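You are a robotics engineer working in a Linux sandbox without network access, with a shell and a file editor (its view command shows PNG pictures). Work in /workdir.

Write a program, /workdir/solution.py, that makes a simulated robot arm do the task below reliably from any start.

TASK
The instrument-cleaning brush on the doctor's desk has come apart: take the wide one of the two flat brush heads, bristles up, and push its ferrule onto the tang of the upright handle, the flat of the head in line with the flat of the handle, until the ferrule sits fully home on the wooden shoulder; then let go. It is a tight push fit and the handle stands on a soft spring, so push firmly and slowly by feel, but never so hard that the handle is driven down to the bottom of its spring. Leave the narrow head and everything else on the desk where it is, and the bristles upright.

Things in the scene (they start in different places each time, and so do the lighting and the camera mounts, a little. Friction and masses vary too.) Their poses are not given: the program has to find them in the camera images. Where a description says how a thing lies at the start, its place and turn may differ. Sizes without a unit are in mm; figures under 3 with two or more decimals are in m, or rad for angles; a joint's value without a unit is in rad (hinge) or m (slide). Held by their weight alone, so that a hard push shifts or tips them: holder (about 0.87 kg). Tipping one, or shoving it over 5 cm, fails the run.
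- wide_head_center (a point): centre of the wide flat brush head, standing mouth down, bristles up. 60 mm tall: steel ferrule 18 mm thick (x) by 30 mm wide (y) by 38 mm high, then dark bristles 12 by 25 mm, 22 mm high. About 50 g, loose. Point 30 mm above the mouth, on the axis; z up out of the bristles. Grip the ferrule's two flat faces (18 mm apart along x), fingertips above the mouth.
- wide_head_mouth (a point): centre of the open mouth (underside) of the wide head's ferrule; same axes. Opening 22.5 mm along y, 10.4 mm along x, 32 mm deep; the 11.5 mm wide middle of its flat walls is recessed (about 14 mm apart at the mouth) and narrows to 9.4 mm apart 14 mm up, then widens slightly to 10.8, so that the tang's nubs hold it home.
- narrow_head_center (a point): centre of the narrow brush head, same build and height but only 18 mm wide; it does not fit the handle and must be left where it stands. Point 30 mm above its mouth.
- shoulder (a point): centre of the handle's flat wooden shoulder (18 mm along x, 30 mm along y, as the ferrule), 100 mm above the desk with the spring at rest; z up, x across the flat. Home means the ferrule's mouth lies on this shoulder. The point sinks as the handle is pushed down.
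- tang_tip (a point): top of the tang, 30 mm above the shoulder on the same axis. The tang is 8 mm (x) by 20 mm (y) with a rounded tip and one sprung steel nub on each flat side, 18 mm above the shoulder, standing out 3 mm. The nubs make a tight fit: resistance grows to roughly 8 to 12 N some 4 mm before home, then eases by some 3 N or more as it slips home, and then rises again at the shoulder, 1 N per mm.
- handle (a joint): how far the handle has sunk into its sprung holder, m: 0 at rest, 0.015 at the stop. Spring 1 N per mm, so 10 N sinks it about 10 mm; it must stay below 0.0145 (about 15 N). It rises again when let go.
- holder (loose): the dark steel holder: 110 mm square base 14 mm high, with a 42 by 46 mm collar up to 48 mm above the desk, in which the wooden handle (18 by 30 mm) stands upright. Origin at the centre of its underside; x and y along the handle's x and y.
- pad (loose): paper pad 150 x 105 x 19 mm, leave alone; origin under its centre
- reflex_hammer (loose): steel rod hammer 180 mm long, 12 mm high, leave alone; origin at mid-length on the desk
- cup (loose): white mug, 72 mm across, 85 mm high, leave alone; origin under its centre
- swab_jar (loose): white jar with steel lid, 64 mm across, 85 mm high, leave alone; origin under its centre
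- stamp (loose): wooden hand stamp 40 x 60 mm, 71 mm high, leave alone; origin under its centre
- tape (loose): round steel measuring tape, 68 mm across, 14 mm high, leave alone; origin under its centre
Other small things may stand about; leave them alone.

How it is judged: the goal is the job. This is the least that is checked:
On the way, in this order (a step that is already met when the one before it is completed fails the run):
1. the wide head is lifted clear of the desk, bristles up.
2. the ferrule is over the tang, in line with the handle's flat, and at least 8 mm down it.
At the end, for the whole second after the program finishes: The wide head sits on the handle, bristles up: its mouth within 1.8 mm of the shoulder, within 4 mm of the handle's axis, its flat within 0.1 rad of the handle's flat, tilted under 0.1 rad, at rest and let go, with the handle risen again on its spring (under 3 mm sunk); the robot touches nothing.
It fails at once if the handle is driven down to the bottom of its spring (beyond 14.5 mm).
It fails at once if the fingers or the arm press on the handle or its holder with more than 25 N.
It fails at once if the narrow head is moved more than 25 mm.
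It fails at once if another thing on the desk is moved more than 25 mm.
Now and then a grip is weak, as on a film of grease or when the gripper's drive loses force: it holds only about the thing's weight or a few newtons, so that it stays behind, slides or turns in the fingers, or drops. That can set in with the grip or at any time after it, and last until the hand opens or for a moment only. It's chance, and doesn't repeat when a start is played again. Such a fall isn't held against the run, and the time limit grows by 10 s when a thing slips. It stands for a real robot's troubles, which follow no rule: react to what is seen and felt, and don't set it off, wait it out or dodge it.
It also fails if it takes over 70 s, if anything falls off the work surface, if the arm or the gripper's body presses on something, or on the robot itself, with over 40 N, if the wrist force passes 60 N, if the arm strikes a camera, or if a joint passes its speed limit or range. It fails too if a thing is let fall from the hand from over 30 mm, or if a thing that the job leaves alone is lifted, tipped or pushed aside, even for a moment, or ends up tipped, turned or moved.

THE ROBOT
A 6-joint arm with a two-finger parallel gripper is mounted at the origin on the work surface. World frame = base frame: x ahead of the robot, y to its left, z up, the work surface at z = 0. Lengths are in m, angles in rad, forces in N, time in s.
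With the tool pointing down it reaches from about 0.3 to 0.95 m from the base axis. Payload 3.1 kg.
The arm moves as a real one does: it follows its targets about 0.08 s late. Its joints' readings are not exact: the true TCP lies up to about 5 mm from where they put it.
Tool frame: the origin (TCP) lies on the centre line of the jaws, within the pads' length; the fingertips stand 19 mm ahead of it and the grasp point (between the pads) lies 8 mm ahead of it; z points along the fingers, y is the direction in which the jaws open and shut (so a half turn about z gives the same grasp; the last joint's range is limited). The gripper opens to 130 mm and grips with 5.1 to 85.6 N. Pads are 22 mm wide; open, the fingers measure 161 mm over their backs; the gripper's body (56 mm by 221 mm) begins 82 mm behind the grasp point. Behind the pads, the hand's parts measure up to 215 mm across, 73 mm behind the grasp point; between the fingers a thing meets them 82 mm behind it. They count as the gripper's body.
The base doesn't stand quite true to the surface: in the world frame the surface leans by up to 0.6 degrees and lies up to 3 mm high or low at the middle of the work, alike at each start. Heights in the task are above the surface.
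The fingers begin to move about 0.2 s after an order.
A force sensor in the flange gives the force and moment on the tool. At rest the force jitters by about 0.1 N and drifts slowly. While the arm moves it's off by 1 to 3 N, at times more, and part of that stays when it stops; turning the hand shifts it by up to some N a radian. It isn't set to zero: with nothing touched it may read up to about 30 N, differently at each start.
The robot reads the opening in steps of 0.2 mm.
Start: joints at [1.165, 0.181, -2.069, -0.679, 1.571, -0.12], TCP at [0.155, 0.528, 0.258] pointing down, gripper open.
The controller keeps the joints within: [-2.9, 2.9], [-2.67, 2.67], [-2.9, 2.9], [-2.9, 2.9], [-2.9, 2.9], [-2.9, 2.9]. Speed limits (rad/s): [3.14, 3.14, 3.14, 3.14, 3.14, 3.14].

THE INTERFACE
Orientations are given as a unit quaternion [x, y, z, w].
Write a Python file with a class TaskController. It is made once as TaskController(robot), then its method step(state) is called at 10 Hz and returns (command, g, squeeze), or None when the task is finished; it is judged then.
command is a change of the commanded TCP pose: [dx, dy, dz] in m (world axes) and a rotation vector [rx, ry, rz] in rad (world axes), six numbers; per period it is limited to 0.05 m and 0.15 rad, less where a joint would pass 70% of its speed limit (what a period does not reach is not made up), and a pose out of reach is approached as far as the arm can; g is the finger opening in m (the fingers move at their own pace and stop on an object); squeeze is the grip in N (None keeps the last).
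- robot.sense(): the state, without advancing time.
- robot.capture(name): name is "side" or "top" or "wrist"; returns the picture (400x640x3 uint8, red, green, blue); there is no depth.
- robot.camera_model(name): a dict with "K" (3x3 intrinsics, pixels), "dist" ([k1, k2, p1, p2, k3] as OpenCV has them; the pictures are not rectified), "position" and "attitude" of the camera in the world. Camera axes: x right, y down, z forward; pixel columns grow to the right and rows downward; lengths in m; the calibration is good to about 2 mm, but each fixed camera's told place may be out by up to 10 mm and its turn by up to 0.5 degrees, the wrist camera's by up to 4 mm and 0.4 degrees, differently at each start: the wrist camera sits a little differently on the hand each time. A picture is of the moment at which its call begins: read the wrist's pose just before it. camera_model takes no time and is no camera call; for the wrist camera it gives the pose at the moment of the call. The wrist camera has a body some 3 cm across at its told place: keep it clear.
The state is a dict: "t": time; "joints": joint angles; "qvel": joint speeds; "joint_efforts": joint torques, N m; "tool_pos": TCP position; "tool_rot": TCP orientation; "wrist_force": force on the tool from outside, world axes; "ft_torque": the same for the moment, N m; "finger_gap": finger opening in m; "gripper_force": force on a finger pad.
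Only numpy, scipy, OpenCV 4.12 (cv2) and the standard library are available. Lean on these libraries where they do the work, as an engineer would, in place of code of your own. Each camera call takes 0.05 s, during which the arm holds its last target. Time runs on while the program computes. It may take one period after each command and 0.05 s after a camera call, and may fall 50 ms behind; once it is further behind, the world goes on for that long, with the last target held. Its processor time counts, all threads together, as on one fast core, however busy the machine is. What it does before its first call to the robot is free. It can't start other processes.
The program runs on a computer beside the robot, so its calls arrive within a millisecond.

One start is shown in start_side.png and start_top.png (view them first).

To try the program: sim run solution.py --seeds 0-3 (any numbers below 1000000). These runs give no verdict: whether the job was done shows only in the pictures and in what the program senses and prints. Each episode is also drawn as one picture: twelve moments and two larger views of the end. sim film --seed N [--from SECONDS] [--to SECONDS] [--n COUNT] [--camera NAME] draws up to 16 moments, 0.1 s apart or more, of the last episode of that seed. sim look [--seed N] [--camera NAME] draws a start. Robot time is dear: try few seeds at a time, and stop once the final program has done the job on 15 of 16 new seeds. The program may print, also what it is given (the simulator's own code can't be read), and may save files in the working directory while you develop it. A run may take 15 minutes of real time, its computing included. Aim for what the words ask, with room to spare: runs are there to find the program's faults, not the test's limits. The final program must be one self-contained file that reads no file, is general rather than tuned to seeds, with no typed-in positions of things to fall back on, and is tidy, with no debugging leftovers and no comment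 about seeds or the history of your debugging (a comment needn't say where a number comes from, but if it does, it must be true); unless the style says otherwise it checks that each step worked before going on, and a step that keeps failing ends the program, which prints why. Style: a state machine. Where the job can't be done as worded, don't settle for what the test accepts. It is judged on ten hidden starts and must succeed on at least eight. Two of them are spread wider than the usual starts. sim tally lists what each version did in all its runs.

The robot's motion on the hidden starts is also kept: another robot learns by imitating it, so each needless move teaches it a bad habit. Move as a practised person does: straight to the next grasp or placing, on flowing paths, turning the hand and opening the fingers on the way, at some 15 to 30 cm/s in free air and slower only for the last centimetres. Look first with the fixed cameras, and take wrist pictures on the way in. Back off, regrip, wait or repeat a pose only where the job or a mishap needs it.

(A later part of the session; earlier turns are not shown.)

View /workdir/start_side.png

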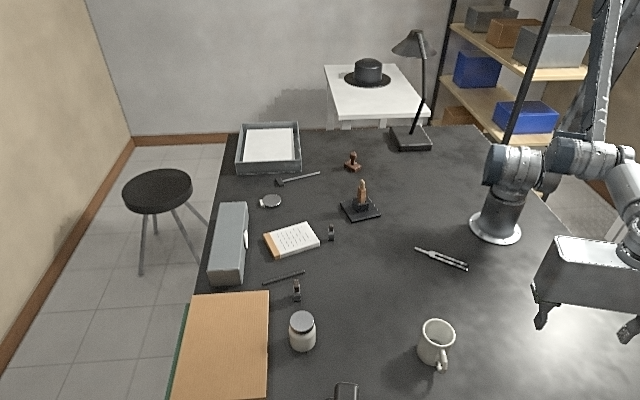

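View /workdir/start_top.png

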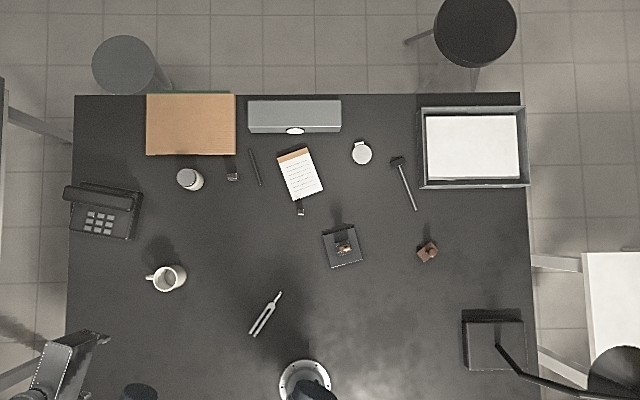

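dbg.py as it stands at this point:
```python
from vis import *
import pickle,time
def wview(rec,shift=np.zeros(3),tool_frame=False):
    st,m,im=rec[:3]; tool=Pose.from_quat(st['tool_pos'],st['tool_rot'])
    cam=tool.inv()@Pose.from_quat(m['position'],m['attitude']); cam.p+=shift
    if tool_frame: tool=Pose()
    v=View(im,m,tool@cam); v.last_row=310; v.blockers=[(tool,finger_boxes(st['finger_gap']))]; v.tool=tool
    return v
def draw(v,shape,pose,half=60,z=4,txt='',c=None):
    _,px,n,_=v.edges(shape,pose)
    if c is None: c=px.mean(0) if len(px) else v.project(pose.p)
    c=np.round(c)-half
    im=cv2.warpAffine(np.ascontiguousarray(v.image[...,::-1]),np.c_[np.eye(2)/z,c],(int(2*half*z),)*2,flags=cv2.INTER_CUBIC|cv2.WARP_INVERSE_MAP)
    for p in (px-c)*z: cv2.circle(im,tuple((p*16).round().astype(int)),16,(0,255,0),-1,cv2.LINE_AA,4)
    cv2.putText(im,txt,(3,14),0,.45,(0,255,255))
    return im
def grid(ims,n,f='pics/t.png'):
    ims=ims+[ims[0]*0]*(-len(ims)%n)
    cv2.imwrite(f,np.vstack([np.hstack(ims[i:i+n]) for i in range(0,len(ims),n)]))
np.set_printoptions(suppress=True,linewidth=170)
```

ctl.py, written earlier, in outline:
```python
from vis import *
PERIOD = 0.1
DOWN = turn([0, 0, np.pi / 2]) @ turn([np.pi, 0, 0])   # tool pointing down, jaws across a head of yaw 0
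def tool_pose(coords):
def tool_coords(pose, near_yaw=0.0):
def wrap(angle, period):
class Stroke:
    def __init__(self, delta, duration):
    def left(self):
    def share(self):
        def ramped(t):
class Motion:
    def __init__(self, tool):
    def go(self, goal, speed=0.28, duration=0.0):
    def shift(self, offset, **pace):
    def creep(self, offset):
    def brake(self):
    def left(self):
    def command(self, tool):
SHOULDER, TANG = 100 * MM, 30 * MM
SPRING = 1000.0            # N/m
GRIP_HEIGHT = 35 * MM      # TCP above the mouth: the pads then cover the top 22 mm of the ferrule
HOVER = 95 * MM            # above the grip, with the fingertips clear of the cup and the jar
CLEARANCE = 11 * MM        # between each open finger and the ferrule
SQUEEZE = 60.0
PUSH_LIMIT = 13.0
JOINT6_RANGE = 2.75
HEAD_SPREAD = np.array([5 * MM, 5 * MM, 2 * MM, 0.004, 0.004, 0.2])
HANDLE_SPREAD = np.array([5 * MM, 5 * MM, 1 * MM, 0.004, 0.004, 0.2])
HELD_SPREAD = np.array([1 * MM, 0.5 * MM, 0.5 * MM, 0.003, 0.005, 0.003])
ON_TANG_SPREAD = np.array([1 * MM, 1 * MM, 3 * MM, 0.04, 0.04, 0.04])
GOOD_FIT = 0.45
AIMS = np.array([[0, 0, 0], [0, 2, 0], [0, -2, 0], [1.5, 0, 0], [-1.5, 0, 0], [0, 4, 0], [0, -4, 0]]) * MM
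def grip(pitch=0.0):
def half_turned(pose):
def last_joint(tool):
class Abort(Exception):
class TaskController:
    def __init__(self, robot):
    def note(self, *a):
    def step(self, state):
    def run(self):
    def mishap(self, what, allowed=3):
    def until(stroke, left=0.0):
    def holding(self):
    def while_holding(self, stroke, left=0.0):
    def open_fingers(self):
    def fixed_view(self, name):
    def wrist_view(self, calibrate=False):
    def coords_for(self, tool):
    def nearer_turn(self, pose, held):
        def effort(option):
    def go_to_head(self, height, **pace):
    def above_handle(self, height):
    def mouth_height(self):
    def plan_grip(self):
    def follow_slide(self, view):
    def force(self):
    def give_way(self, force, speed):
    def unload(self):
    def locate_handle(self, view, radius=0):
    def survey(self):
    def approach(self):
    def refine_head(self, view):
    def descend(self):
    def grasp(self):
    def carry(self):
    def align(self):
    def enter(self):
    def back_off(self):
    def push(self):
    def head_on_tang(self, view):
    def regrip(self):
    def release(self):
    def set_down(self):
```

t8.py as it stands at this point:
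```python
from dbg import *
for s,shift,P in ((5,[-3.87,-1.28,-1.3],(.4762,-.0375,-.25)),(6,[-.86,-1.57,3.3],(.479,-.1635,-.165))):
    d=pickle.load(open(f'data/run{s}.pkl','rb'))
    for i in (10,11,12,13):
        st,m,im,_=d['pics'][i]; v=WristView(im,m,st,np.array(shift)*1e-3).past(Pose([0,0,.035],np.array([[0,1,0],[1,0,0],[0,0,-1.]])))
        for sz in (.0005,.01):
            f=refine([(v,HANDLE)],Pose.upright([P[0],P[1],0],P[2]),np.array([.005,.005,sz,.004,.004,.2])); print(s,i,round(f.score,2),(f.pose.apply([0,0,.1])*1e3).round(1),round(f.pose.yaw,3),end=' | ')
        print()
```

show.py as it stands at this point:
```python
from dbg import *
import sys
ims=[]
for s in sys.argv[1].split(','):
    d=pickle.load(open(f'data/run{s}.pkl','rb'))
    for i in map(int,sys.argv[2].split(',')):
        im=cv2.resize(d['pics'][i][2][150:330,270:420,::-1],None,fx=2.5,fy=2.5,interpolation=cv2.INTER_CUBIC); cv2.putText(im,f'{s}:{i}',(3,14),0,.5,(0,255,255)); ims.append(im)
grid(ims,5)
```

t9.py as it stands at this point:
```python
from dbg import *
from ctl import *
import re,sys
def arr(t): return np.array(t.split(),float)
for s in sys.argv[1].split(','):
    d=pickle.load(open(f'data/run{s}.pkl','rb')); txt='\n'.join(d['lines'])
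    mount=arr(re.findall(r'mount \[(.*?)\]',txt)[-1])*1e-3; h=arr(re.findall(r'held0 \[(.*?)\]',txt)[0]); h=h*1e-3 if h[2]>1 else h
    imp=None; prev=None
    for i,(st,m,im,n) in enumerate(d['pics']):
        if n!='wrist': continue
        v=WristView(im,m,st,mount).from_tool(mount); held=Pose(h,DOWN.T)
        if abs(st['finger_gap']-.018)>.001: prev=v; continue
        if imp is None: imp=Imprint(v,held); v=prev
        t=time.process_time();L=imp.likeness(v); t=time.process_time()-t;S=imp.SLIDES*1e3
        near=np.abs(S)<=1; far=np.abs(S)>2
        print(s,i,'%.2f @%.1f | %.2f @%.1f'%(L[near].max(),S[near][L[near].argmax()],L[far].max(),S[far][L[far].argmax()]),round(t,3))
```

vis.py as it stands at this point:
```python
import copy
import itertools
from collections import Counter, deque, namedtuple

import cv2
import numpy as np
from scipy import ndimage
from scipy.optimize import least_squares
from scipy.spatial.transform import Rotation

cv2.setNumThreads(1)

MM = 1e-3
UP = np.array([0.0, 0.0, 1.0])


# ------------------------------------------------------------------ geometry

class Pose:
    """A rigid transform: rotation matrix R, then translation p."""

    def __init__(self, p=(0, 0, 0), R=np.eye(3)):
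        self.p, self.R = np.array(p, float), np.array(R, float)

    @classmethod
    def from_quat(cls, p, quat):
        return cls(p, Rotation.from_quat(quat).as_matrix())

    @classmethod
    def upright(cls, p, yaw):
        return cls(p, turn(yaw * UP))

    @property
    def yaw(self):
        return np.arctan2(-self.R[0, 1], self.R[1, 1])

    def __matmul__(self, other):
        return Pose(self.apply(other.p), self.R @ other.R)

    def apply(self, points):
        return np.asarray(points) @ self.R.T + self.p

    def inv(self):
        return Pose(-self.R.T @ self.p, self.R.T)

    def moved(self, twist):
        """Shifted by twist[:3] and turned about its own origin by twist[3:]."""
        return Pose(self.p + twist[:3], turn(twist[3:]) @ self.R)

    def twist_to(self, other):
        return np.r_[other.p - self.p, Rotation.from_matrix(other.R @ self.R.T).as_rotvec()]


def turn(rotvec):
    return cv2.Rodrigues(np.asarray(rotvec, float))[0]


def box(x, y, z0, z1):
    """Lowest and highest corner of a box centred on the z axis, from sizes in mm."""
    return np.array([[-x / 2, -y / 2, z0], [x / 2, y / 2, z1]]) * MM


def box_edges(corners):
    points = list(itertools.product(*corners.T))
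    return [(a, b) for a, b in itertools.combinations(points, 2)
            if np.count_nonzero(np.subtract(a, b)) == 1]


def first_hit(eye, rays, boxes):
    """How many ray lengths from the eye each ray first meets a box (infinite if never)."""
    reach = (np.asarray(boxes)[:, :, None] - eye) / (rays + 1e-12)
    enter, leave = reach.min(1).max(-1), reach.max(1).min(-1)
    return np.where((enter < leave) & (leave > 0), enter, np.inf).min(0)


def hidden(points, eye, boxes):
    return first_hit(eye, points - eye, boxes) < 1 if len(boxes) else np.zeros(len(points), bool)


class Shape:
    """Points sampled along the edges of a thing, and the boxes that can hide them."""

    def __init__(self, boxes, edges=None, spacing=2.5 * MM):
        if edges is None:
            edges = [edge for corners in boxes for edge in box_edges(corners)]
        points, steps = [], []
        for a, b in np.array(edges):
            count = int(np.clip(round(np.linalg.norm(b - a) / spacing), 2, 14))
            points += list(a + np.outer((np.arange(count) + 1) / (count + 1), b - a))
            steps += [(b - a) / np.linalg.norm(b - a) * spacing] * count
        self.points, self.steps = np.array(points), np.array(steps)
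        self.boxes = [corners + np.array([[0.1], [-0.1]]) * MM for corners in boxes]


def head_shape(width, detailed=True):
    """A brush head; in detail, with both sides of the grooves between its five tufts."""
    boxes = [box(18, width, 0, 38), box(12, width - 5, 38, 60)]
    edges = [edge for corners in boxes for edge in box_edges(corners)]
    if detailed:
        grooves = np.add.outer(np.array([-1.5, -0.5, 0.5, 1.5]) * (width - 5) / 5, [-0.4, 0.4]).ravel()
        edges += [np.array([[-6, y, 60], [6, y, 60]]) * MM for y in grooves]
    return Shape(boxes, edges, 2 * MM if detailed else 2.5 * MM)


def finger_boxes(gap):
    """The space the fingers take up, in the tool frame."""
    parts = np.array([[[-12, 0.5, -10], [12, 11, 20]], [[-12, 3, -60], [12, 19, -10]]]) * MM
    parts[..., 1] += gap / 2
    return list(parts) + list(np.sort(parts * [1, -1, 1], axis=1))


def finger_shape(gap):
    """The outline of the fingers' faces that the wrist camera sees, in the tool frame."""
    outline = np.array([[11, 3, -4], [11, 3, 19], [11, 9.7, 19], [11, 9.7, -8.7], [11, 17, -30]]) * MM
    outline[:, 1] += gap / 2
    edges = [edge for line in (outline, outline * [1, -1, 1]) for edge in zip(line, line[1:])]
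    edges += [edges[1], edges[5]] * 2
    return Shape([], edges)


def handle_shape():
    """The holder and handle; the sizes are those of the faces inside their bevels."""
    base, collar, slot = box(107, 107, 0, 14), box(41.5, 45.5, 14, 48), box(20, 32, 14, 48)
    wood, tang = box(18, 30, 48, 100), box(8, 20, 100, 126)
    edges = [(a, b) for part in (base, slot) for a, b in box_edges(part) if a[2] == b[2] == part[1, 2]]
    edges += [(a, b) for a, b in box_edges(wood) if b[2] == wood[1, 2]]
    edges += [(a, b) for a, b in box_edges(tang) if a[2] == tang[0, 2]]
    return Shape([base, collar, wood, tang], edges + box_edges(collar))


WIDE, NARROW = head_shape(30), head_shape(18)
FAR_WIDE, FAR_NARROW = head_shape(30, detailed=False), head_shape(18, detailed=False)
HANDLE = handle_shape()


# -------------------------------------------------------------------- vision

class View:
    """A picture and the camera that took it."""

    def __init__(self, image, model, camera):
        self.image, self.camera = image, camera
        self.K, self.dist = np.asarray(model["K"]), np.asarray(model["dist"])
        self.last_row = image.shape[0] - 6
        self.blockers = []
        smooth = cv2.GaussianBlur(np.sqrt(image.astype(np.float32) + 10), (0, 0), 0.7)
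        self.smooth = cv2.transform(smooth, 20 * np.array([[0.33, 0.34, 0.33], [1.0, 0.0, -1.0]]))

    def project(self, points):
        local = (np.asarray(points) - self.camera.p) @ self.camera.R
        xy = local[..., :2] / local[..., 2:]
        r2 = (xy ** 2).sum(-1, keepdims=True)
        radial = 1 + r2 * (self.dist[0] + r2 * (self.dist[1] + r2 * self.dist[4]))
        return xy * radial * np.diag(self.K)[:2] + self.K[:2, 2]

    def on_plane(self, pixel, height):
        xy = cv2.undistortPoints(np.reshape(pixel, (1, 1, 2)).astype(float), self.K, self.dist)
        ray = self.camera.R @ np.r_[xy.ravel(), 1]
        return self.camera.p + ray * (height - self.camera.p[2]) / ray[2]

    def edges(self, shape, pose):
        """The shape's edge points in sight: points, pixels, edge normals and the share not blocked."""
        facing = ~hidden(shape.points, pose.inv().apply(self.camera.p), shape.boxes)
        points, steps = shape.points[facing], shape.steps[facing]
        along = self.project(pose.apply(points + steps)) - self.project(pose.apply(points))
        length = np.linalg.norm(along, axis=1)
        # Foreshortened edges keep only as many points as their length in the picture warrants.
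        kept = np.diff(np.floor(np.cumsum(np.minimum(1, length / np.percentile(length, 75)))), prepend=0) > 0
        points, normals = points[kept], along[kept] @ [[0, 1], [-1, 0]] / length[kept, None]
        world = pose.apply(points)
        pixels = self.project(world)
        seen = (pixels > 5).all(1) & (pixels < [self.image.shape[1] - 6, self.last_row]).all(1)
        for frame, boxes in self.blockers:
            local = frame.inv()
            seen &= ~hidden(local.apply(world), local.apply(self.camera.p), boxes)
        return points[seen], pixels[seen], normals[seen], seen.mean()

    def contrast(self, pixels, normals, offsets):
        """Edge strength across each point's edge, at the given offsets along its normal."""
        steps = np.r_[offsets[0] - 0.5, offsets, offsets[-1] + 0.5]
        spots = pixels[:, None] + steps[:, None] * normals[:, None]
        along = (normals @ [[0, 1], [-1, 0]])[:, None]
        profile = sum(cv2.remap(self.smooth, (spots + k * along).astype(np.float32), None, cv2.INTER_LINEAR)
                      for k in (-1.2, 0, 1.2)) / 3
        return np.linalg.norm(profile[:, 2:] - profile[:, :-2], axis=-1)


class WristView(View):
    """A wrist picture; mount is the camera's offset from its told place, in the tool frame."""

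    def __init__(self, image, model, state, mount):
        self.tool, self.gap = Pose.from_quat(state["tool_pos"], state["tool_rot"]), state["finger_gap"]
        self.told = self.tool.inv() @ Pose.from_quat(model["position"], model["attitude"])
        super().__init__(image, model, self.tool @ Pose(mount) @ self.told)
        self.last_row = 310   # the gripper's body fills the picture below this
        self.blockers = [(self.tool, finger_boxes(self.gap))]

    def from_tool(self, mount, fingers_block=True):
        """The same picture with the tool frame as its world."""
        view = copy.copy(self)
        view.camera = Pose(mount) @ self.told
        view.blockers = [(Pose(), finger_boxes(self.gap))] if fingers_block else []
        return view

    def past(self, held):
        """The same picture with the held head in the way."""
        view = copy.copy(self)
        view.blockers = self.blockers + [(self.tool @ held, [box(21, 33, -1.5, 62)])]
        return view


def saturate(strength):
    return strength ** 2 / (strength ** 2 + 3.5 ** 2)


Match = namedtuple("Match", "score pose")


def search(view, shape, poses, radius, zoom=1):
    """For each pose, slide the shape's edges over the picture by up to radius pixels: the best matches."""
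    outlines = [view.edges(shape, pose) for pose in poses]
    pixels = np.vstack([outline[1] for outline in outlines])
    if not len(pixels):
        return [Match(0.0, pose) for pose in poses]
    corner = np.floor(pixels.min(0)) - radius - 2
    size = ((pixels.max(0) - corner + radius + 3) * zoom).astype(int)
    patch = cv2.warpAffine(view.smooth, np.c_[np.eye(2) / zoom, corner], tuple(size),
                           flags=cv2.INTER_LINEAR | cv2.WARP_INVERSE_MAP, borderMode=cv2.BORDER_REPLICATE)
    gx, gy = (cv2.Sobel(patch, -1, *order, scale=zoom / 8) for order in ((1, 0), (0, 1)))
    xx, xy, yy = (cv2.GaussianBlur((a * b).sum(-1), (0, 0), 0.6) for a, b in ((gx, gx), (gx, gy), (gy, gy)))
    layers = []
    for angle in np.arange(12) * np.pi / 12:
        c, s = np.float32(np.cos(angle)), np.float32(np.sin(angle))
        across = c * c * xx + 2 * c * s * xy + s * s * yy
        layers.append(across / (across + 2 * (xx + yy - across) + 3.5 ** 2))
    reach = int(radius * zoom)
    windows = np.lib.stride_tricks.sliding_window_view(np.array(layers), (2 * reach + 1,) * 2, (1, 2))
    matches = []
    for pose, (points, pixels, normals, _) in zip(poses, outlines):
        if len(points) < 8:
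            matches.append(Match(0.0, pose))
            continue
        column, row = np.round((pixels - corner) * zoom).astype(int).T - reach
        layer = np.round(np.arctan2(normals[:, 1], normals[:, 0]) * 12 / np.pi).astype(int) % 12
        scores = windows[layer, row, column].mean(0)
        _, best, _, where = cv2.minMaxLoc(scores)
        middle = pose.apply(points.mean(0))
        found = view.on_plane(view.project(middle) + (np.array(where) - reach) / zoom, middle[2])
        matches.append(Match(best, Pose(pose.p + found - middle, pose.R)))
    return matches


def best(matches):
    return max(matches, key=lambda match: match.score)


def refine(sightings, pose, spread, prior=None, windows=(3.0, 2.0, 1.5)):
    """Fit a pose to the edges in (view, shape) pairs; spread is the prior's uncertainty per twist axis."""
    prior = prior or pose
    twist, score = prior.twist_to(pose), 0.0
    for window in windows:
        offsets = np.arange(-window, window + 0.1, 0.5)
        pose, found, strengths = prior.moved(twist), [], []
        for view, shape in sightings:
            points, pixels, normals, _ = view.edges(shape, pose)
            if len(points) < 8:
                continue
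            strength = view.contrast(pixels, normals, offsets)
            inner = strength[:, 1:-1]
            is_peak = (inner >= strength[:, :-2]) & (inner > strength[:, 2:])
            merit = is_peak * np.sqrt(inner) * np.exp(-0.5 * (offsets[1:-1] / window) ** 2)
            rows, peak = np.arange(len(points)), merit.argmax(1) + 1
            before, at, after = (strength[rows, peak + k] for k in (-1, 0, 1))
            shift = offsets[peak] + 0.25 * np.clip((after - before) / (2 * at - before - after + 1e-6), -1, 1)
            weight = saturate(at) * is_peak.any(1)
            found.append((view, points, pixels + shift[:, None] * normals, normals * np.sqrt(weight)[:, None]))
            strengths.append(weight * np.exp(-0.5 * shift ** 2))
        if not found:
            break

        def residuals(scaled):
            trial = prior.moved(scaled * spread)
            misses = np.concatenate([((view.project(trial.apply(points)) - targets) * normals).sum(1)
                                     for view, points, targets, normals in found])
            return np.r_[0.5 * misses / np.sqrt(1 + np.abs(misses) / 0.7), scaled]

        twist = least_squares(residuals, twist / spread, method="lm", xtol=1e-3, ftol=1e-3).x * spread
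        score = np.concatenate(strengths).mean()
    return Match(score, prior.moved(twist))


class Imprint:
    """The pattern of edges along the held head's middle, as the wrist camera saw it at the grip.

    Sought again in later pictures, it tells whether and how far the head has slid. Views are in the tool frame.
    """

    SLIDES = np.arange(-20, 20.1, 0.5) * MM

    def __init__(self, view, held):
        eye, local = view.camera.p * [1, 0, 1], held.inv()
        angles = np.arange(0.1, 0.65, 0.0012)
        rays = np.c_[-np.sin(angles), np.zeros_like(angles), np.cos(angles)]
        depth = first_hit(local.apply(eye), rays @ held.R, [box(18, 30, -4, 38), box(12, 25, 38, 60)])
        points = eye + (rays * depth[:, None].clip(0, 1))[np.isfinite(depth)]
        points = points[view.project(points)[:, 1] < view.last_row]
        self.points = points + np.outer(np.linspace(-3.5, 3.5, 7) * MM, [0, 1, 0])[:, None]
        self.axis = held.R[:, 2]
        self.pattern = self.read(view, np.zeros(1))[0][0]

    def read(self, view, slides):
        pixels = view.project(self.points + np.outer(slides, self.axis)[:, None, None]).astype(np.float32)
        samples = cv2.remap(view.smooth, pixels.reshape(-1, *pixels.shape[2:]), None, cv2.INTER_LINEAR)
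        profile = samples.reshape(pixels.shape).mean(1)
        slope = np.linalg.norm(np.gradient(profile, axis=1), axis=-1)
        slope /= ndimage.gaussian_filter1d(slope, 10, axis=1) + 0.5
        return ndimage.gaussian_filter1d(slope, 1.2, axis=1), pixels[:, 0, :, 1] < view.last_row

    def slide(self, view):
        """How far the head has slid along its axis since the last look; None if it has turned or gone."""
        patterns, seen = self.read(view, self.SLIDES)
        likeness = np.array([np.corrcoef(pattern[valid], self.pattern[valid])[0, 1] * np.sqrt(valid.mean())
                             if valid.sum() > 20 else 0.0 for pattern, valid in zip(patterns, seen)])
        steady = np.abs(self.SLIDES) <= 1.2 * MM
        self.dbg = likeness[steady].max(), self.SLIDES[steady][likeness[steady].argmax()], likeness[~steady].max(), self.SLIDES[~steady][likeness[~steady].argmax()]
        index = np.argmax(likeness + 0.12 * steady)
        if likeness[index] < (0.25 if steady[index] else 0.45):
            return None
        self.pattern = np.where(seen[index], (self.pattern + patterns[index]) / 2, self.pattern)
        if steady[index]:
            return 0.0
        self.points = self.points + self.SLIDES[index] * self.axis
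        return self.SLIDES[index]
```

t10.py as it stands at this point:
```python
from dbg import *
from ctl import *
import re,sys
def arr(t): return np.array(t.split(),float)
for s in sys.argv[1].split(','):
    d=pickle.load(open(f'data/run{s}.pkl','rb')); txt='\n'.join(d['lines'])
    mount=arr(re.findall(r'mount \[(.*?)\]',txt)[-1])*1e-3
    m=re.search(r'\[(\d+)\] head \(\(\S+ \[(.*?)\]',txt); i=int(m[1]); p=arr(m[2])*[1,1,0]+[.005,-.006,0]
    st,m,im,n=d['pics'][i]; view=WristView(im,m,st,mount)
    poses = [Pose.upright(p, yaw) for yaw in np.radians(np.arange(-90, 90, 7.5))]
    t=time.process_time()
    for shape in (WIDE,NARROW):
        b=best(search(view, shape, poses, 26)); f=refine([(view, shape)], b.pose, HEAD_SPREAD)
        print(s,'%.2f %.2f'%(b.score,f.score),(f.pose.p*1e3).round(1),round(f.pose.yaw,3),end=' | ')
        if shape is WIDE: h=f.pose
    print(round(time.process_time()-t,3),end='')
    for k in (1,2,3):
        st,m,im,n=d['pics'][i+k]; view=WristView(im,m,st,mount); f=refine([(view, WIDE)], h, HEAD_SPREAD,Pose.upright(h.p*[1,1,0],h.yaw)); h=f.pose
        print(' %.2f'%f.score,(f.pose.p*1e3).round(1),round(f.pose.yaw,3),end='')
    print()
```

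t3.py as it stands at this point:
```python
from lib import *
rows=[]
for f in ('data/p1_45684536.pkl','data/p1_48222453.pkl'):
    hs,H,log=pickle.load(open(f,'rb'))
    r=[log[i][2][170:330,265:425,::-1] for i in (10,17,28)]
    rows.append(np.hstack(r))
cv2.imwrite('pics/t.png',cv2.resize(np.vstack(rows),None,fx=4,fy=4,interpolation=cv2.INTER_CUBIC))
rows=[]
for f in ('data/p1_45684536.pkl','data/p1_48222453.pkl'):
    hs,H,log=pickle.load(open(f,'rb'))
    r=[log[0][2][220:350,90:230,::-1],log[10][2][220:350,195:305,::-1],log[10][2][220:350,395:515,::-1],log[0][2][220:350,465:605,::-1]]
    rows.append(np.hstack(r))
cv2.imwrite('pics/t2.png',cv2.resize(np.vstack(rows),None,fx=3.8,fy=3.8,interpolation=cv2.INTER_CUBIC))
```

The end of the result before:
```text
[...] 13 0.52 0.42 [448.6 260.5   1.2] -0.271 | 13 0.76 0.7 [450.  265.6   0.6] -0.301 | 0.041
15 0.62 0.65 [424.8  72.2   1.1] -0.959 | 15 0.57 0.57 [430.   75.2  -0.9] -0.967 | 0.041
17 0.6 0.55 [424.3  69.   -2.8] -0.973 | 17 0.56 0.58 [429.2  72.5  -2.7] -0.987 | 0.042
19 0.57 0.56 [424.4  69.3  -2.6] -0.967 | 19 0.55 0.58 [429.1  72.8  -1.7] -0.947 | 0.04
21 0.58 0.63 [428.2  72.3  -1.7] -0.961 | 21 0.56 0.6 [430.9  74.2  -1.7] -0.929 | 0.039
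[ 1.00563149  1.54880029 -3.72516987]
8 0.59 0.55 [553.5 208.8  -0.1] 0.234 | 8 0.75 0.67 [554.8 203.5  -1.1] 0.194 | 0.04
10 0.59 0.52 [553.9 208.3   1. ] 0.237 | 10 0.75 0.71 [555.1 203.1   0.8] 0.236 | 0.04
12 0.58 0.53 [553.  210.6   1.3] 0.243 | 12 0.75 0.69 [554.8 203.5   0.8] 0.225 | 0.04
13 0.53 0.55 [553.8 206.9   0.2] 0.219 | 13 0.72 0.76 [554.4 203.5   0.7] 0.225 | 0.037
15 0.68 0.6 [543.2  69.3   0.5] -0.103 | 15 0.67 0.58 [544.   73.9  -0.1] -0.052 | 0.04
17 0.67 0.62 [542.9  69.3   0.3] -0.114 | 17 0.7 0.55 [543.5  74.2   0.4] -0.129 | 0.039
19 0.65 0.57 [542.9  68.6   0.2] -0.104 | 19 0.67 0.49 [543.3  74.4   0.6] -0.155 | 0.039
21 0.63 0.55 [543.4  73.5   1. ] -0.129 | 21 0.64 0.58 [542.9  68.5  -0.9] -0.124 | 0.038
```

```bash
cd /workdir; cat > t11.py <<'E'
from dbg import *
from ctl import *
import re,sys
def arr(t): return np.array(t.split(),float)
ims=[]
for s in (2,):
    d=pickle.load(open(f'data/run{s}.pkl','rb')); txt='\n'.join(d['lines'])
    mount=arr(re.findall(r'mount \[(.*?)\]',txt)[-1])*1e-3
    h=Pose.upright([.5063,.2667,0],-.49)
    for i in (3,4,5,6):
        st,m,im,n=d['pics'][i]; view=WristView(im,m,st,mount); f=refine([(view, FAR_WIDE)], h, HEAD_SPREAD,Pose.upright(h.p*[1,1,0],h.yaw)); h=f.pose
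        ims.append(draw(view,FAR_WIDE,h,48,5,'%.2f %.2f'%(f.score,h.yaw)))
    for i in (3,4,5,6):
        st,m,im,n=d['pics'][i]; view=WristView(im,m,st,mount); view.image=np.dstack([np.clip(view.smooth[...,1]*8+40,0,255).astype(np.uint8)]*3)
        c=view.edges(FAR_WIDE,h)[1].mean(0); view.last_row=0; ims.append(draw(view,FAR_WIDE,h,48,5,c=c))
grid(ims,4)
E
python3 t11.py
```

View /workdir/pics/t.png

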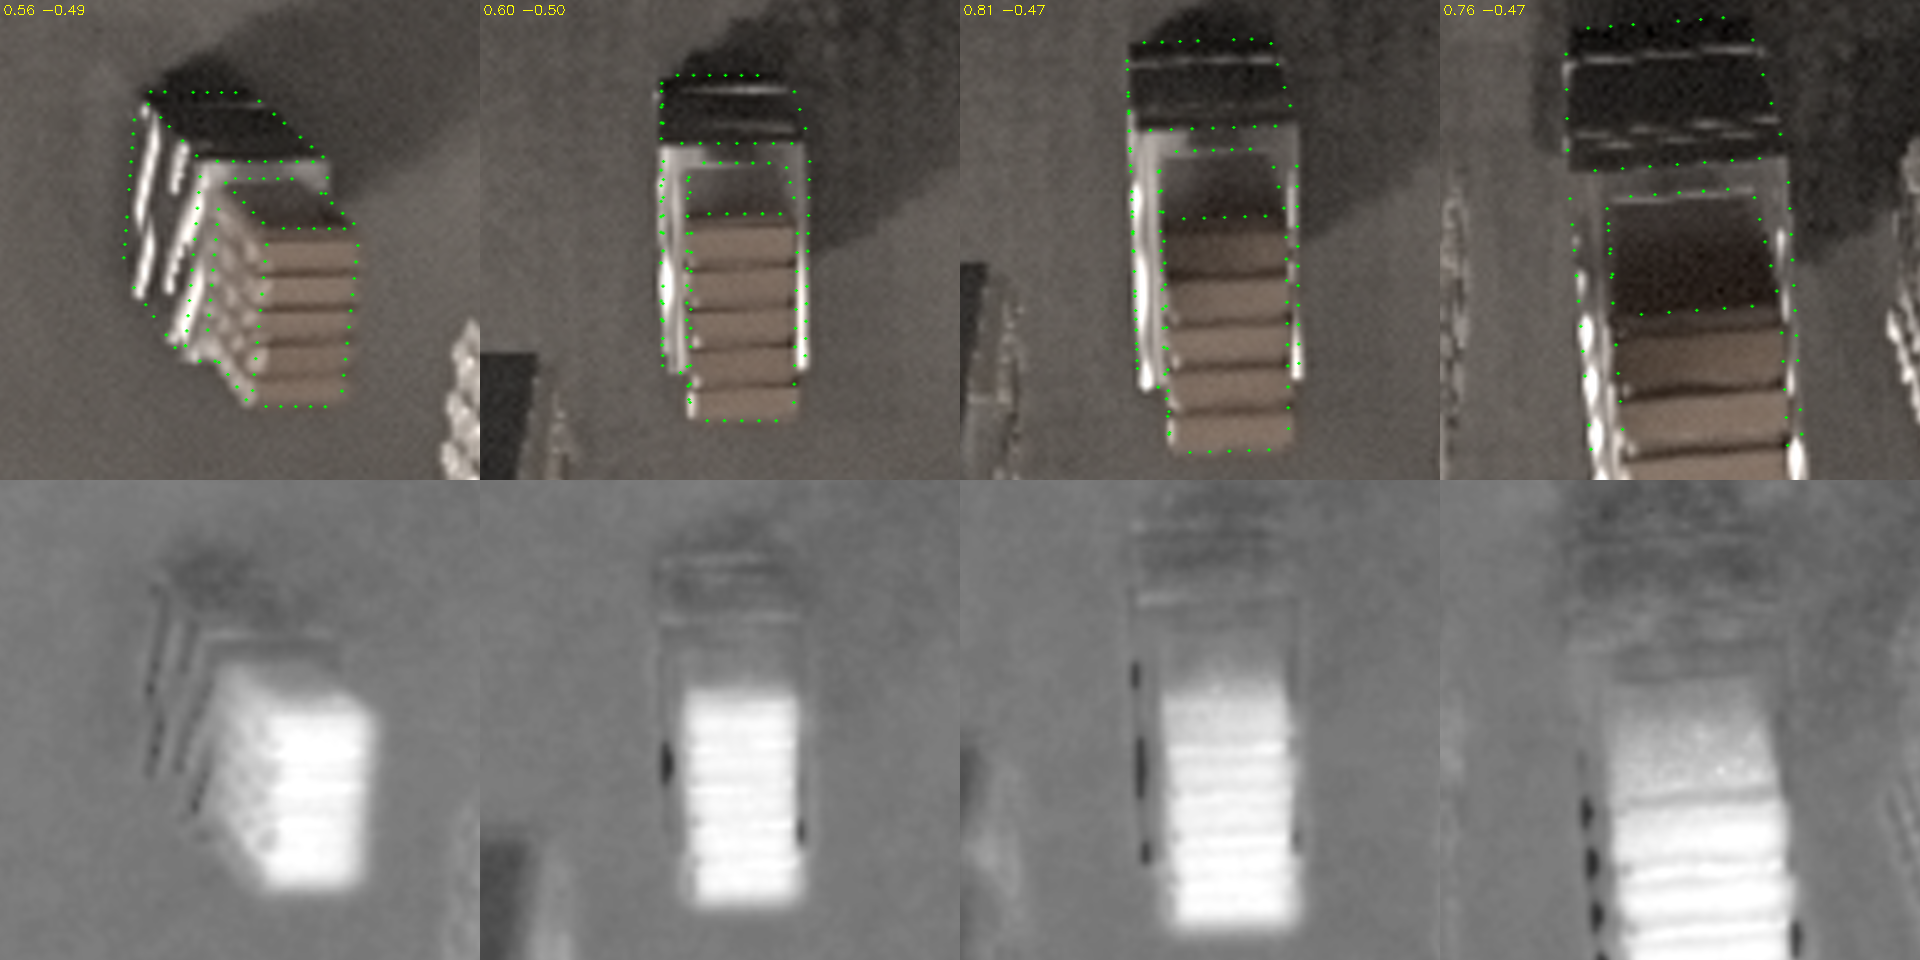

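```bash
cd /workdir; python3 - <<'E'
s=open('vis.py').read()
a=s.index('def head_shape'); b=s.index('def finger_boxes')
s=s[:a]+'''def head_shape(width):
    return Shape([box(18, width, 0, 38), box(12, width - 5.5, 38, 60)], spacing=2 * MM)


'''+s[b:]
s=s.replace("\nFAR_WIDE, FAR_NARROW = head_shape(30, detailed=False), head_shape(18, detailed=False)","")
s=s.replace('''

class Imprint''','''

def locate(view, shape, poses, radius, spread, height=None):
    """Search, then refine the three best matches and keep the winner; height is the prior for its z."""
    fits = []
    for _, pose in sorted(search(view, shape, poses, radius), key=lambda match: -match.score)[:3]:
        prior = pose if height is None else Pose(np.r_[pose.p[:2], height], pose.R)
        fits.append(refine([(view, shape)], pose, spread, prior))
    return best(fits)


def brownness(view, points):
    """How much browner than the desk around them the picture is at the given points."""
    pixels = view.project(points)
    around = pixels.mean(0) + 55 * np.c_[np.cos(np.arange(19) / 3), np.sin(np.arange(19) / 3)]
    spots = np.vstack([pixels, around])[None].astype(np.float32)
    colour = cv2.remap(view.smooth, spots, None, cv2.INTER_LINEAR, borderMode=cv2.BORDER_REPLICATE)[0, :, 1]
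    return colour[:len(pixels)] - np.median(colour[len(pixels):])


class Imprint''')
open('vis.py','w').write(s)
s=open('surv.py').read().replace("FAR_",""); open('surv.py','w').write(s)
E
cat > t10.py <<'E'
from dbg import *
from ctl import *
import re,sys
def arr(t): return np.array(t.split(),float)
T=np.array([[0,y,60] for y in (-10,-5,0,5,10)])*1e-3
def first(view,p,tag):
    poses = [Pose.upright(p, yaw) for yaw in np.radians(np.arange(-90, 90, 7.5))]
    t=time.process_time()
    w,n=[locate(view, shape, poses, 26,HEAD_SPREAD) for shape in (WIDE,NARROW)]
    print(tag,'%.2f %.2f'%(w.score,n.score),(w.pose.p*1e3).round(1),round(w.pose.yaw,3),brownness(view,w.pose.apply(T)).round(0),round(time.process_time()-t,3),end=' | ')
    return w.pose
for s in sys.argv[1].split(','):
    d=pickle.load(open(f'data/run{s}.pkl','rb')); txt='\n'.join(d['lines'])
    mount=arr(re.findall(r'mount \[(.*?)\]',txt)[-1])*1e-3
    m=re.search(r'\[(\d+)\] head \(\(\S+ \[(.*?)\]',txt); i=int(m[1]); p=arr(m[2])*[1,1,0]+[.005,-.006,0]
    st,m,im,n=d['pics'][i]; h=first(WristView(im,m,st,mount),p,s)
    for k in (1,2,3):
        st,m,im,n=d['pics'][i+k]; view=WristView(im,m,st,mount); f=locate(view,WIDE,[Pose.upright(h.p,h.yaw+a) for a in (-.1,-.05,0,.05,.1)],5, HEAD_SPREAD,0); h=f.pose
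        print(' %.2f'%f.score,(f.pose.p*1e3).round(1),round(f.pose.yaw,3),end='')
    print()
for f,shift in (('data/p1_45684536.pkl',[-3.87,-1.28,-1.3]),('data/p1_48222453.pkl',[-.86,-1.57,3.3])):
    hs,H,log=pickle.load(open(f,'rb'))
    for h,idx in ((hs[0],(7,8,10,12,13)),(hs[1],(15,17,19,21))):
      for i in idx:
        st,m,im=log[i]; first(WristView(im,m,st,np.array(shift)*1e-3),[*h[:2],0],i); print()
E
OMP_NUM_THREADS=1 python3 t10.py 0,1,2,3,5,6
```

```text
0 0.74 0.58 [587.9 265.7   0.4] -0.933 [16. 14. 15. 14. 13.] 0.061 |  0.68 [586.4 264.   -0.3] -0.941 0.61 [586.4 263.8  -0.4] -0.946 0.72 [587.6 264.5   0.2] -0.931
1 0.57 0.54 [601.7 222.1   0.1] -0.632 [14. 17. 17. 16. 17.] 0.061 |  0.73 [601.  221.9   0.6] -0.621 0.77 [601.2 221.9   0.9] -0.616 0.70 [601.5 221.8   0.3] -0.627
2 0.58 0.65 [507.3 266.3  -0.2] -0.416 [16. 16. 16. 17. 15.] 0.064 |  0.80 [505.1 267.7   0.6] -0.47 0.81 [505.1 268.1   0.9] -0.468 0.71 [505.  267.7   0.3] -0.467
3 0.83 0.71 [505.4 258.5  -0.1] 1.122 [17. 18. 17. 18. 17.] 0.059 |  0.69 [505.6 258.4   0.4] 1.129 0.73 [505.5 258.4  -0. ] 1.126 0.67 [505.4 258.9   0.3] 1.118
5 0.70 0.72 [425.   72.    0.1] -0.975 [14. 14. 13. 14. 12.] 0.062 |  0.67 [425.6  70.9  -0.5] -0.952 0.67 [425.1  71.7  -0.3] -1.0 0.72 [425.2  71.9   0.1] -0.945
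6 0.70 0.70 [544.4  70.1  -0.2] -0.044 [13. 14. 13. 14. 13.] 0.064 |  0.75 [542.9  69.8  -0. ] -0.099 0.73 [543.   69.8  -0.2] -0.106 0.71 [543.9  69.7  -0.8] -0.051
7 0.68 0.74 [456.  263.9   0.3] 1.249 [ 1.  2. 13. 18. 17.] 0.061 | 
8 0.55 0.78 [456.  263.9   0.4] 1.261 [-0. -0. 12. 18. 18.] 0.061 | 
10 0.59 0.79 [455.9 263.7   0.4] 1.238 [-0.  0. 13. 19. 20.] 0.059 | 
12 0.65 0.83 [456.1 264.3   0. ] 1.267 [-2. -1. 16. 22. 22.] 0.056 | 
13 0.56 0.82 [454.7 264.6   0. ] 1.265 [-2. -2. 19. 19. 13.] 0.058 | 
15 0.70 0.66 [425.   72.    0.7] -0.961 [12. 12. 12. 16. 17.] 0.061 | 
17 0.52 0.50 [425.2  70.4  -0.5] -0.915 [16. 18. 19. 19. 19.] 0.061 | 
19 0.59 0.53 [425.1  70.3  -0.4] -0.95 [17. 18. 18. 19. 19.] 0.059 | 
21 0.64 0.64 [425.1  70.8   0. ] -1.004 [16. 17. 17. 18. 17.] 0.059 | 
7 0.69 0.75 [561.  204.8  -0.1] -1.386 [15.  3.  2. -1. -5.] 0.056 | 
8 0.58 0.80 [555.8 197.5   0.2] 0.174 [ 0.  0. 10. 14. 15.] 0.062 | 
10 0.53 0.76 [556.5 197.6   0.2] 0.241 [ 0.  0. 10. 15. 15.] 0.059 | 
12 0.47 0.74 [556.2 197.2   0.2] 0.229 [ 0. -0.  9. 16. 18.] 0.058 | 
13 0.48 0.73 [555.9 197.4   0.4] 0.22 [-0. -0.  8. 13. 15.] 0.06 | 
15 0.66 0.65 [543.3  69.8  -0.2] -0.09 [13. 12. 12. 12. 12.] 0.061 | 
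17 0.67 0.61 [543.   69.9  -0. ] -0.104 [13. 12. 11. 12. 13.] 0.061 | 
19 0.63 0.58 [543.   69.8  -0.2] -0.103 [12. 11. 12. 12. 13.] 0.061 | 
21 0.65 0.63 [543.1  69.6  -0.1] -0.117 [12. 12. 12. 12. 12.] 0.063 |
```

```bash
cd /workdir; for w in 1.8 2.6; do sed -i -E "s/\[[0-9.]+, 0.0, -[0-9.]+\]/[$w, 0.0, -$w]/" vis.py; echo W $w; OMP_NUM_THREADS=1 python3 t10.py 0,1,2,3,5,6 | sed -n '1,6p;12,15p;21,24p'; python3 t8.py; done
```

```text
W 1.8
0 0.75 0.61 [587.9 265.7   0.4] -0.932 [28. 26. 28. 26. 23.] 0.066 |  0.69 [586.4 264.   -0.3] -0.941 0.63 [586.4 263.7  -0.4] -0.941 0.71 [587.6 264.5   0.2] -0.931
1 0.58 0.53 [601.7 222.1   0.1] -0.632 [26. 30. 30. 30. 30.] 0.06 |  0.76 [601.  221.9   0.5] -0.623 0.78 [601.2 221.9   0.9] -0.615 0.71 [601.5 221.8   0.4] -0.626
2 0.60 0.66 [507.2 266.3  -0.3] -0.417 [29. 29. 29. 30. 28.] 0.067 |  0.81 [505.1 267.7   0.6] -0.47 0.82 [505.1 268.1   0.9] -0.468 0.72 [504.9 267.8   0.3] -0.474
3 0.84 0.73 [505.5 258.5  -0.2] 1.12 [31. 32. 31. 32. 31.] 0.062 |  0.69 [505.6 258.4   0.4] 1.129 0.74 [505.5 258.4   0.4] 1.125 0.68 [505.4 258.9   0.5] 1.121
5 0.71 0.73 [424.8  72.    0.2] -0.991 [24. 26. 24. 25. 22.] 0.064 |  0.69 [425.   71.6  -0.3] -1.016 0.67 [425.1  71.7  -0.2] -1.003 0.73 [425.2  71.9   0.2] -0.942
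6 0.72 0.71 [544.4  70.2  -0.2] -0.044 [24. 25. 24. 25. 23.] 0.066 |  0.76 [542.9  69.8   0. ] -0.099 0.73 [543.   69.8  -0.2] -0.108 0.67 [543.2  70.1   0.2] -0.092
15 0.72 0.67 [425.   72.    0.7] -0.96 [22. 21. 22. 29. 30.] 0.063 | 
17 0.59 0.52 [425.4  70.5  -0.5] -0.933 [29. 33. 33. 35. 34.] 0.066 | 
19 0.62 0.54 [425.1  70.3  -0.4] -0.954 [30. 32. 32. 34. 33.] 0.065 | 
21 0.68 0.64 [424.9  70.3  -0.3] -0.969 [28. 31. 30. 32. 31.] 0.064 | 
15 0.68 0.66 [543.3  69.8  -0.1] -0.09 [23. 22. 22. 22. 22.] 0.064 | 
17 0.66 0.62 [543.3  69.9  -0. ] -0.078 [22. 22. 20. 21. 23.] 0.063 | 
19 0.63 0.58 [543.   69.8  -0.2] -0.105 [22. 20. 21. 22. 23.] 0.063 | 
21 0.66 0.62 [543.1  69.6  -0.1] -0.119 [22. 21. 22. 22. 22.] 0.062 | 
5 10 0.66 [476.1 -36.8 100. ] -0.259 | 5 10 0.64 [476.1 -37.   99.1] -0.258 | 
5 11 0.61 [476.1 -36.9 100. ] -0.254 | 5 11 0.64 [476.3 -37.5  97.4] -0.246 | 
5 12 0.68 [475.9 -36.8 100. ] -0.257 | 5 12 0.68 [475.9 -37.   99.1] -0.257 | 
5 13 0.64 [475.8 -36.9 100. ] -0.257 | 5 13 0.65 [475.8 -36.8 100. ] -0.257 | 
6 10 0.73 [ 479.2 -163.1   99.9] -0.142 | 6 10 0.76 [ 479.1 -163.6   97.5] -0.141 | 
6 11 0.71 [ 479.2 -163.2   99.9] -0.143 | 6 11 0.73 [ 479.2 -163.6   97.2] -0.141 | 
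6 12 0.7 [ 479.1 -163.1   99.9] -0.144 | 6 12 0.73 [ 479.2 -163.6   97.3] -0.141 | 
6 13 0.68 [ 479.2 -163.1   99.9] -0.146 | 6 13 0.72 [ 479.3 -163.6   97.3] -0.142 | 
W 2.6
0 0.75 0.63 [587.9 265.6   0.4] -0.931 [41. 38. 40. 37. 33.] 0.068 |  0.70 [586.4 264.   -0.3] -0.94 0.63 [586.5 263.5  -0.3] -0.93 0.70 [588.2 263.6  -0.3] -0.863
1 0.60 0.56 [601.7 222.1   0.1] -0.632 [37. 43. 43. 43. 44.] 0.066 |  0.75 [601.  221.8   0.4] -0.624 0.78 [601.2 221.9   0.9] -0.615 0.73 [601.5 222.    0.7] -0.601
2 0.62 0.67 [507.2 266.3  -0.3] -0.423 [42. 42. 42. 43. 40.] 0.067 |  0.81 [505.1 267.7   0.7] -0.469 0.82 [505.1 268.1   0.9] -0.467 0.73 [504.9 267.8   0.4] -0.475
3 0.84 0.75 [505.5 258.5  -0.1] 1.12 [45. 46. 45. 46. 45.] 0.064 |  0.69 [505.6 258.3   0.4] 1.128 0.76 [505.6 258.4   0.4] 1.124 0.67 [505.3 258.9   0.3] 1.117
5 0.72 0.75 [424.8  72.    0.2] -0.987 [35. 38. 35. 36. 32.] 0.067 |  0.70 [425.   71.5   0. ] -1.018 0.68 [425.   72.1   0.7] -0.967 0.74 [425.2  71.9   0.1] -0.944
6 0.73 0.70 [544.4  70.2  -0.2] -0.044 [35. 36. 34. 36. 33.] 0.068 |  0.77 [543.   69.8   0.1] -0.094 0.73 [543.   69.8  -0.1] -0.106 0.73 [543.9  69.7  -0.6] -0.05
15 0.72 0.65 [425.   72.    0.7] -0.963 [32. 31. 32. 42. 43.] 0.065 | 
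17 0.63 0.51 [425.6  70.7  -0.3] -0.956 [42. 47. 47. 49. 49.] 0.068 | 
19 0.64 0.54 [425.2  70.4  -0.3] -0.958 [44. 47. 46. 49. 48.] 0.067 | 
21 0.70 0.66 [424.9  70.4  -0.3] -0.967 [41. 44. 44. 46. 45.] 0.065 | 
15 0.69 0.66 [543.4  69.8   0. ] -0.086 [33. 32. 31. 31. 32.] 0.066 | 
17 0.67 0.60 [543.3  69.9   0.1] -0.078 [32. 31. 29. 30. 33.] 0.066 | 
19 0.63 0.59 [543.   69.7  -0.1] -0.106 [32. 29. 30. 31. 34.] 0.072 | 
21 0.67 0.62 [543.1  69.6  -0.1] -0.118 [31. 31. 31. 31. 32.] 0.068 | 
5 10 0.64 [476.1 -36.8 100. ] -0.259 | 5 10 0.65 [476.3 -37.1  98. ] -0.255 | 
5 11 0.62 [476.1 -36.9 100. ] -0.254 | 5 11 0.64 [476.4 -37.4  97.4] -0.247 | 
5 12 0.71 [475.8 -36.8 100. ] -0.257 | 5 12 0.7 [475.9 -36.9  99.2] -0.258 | 
5 13 0.64 [475.8 -36.8 100. ] -0.258 | 5 13 0.64 [475.8 -36.8 100.1] -0.258 | 
6 10 0.74 [ 479.1 -163.    99.9] -0.142 | 6 10 0.76 [ 479.1 -163.6   97.3] -0.14 | 
6 11 0.72 [ 479.2 -163.1   99.9] -0.142 | 6 11 0.75 [ 479.2 -163.5   97.2] -0.141 | 
6 12 0.7 [ 479.  -163.1   99.9] -0.144 | 6 12 0.74 [ 479.2 -163.5   97.4] -0.142 | 
6 13 0.7 [ 479.2 -163.1   99.9] -0.144 | 6 13 0.74 [ 479.3 -163.6   97.3] -0.142 |
```

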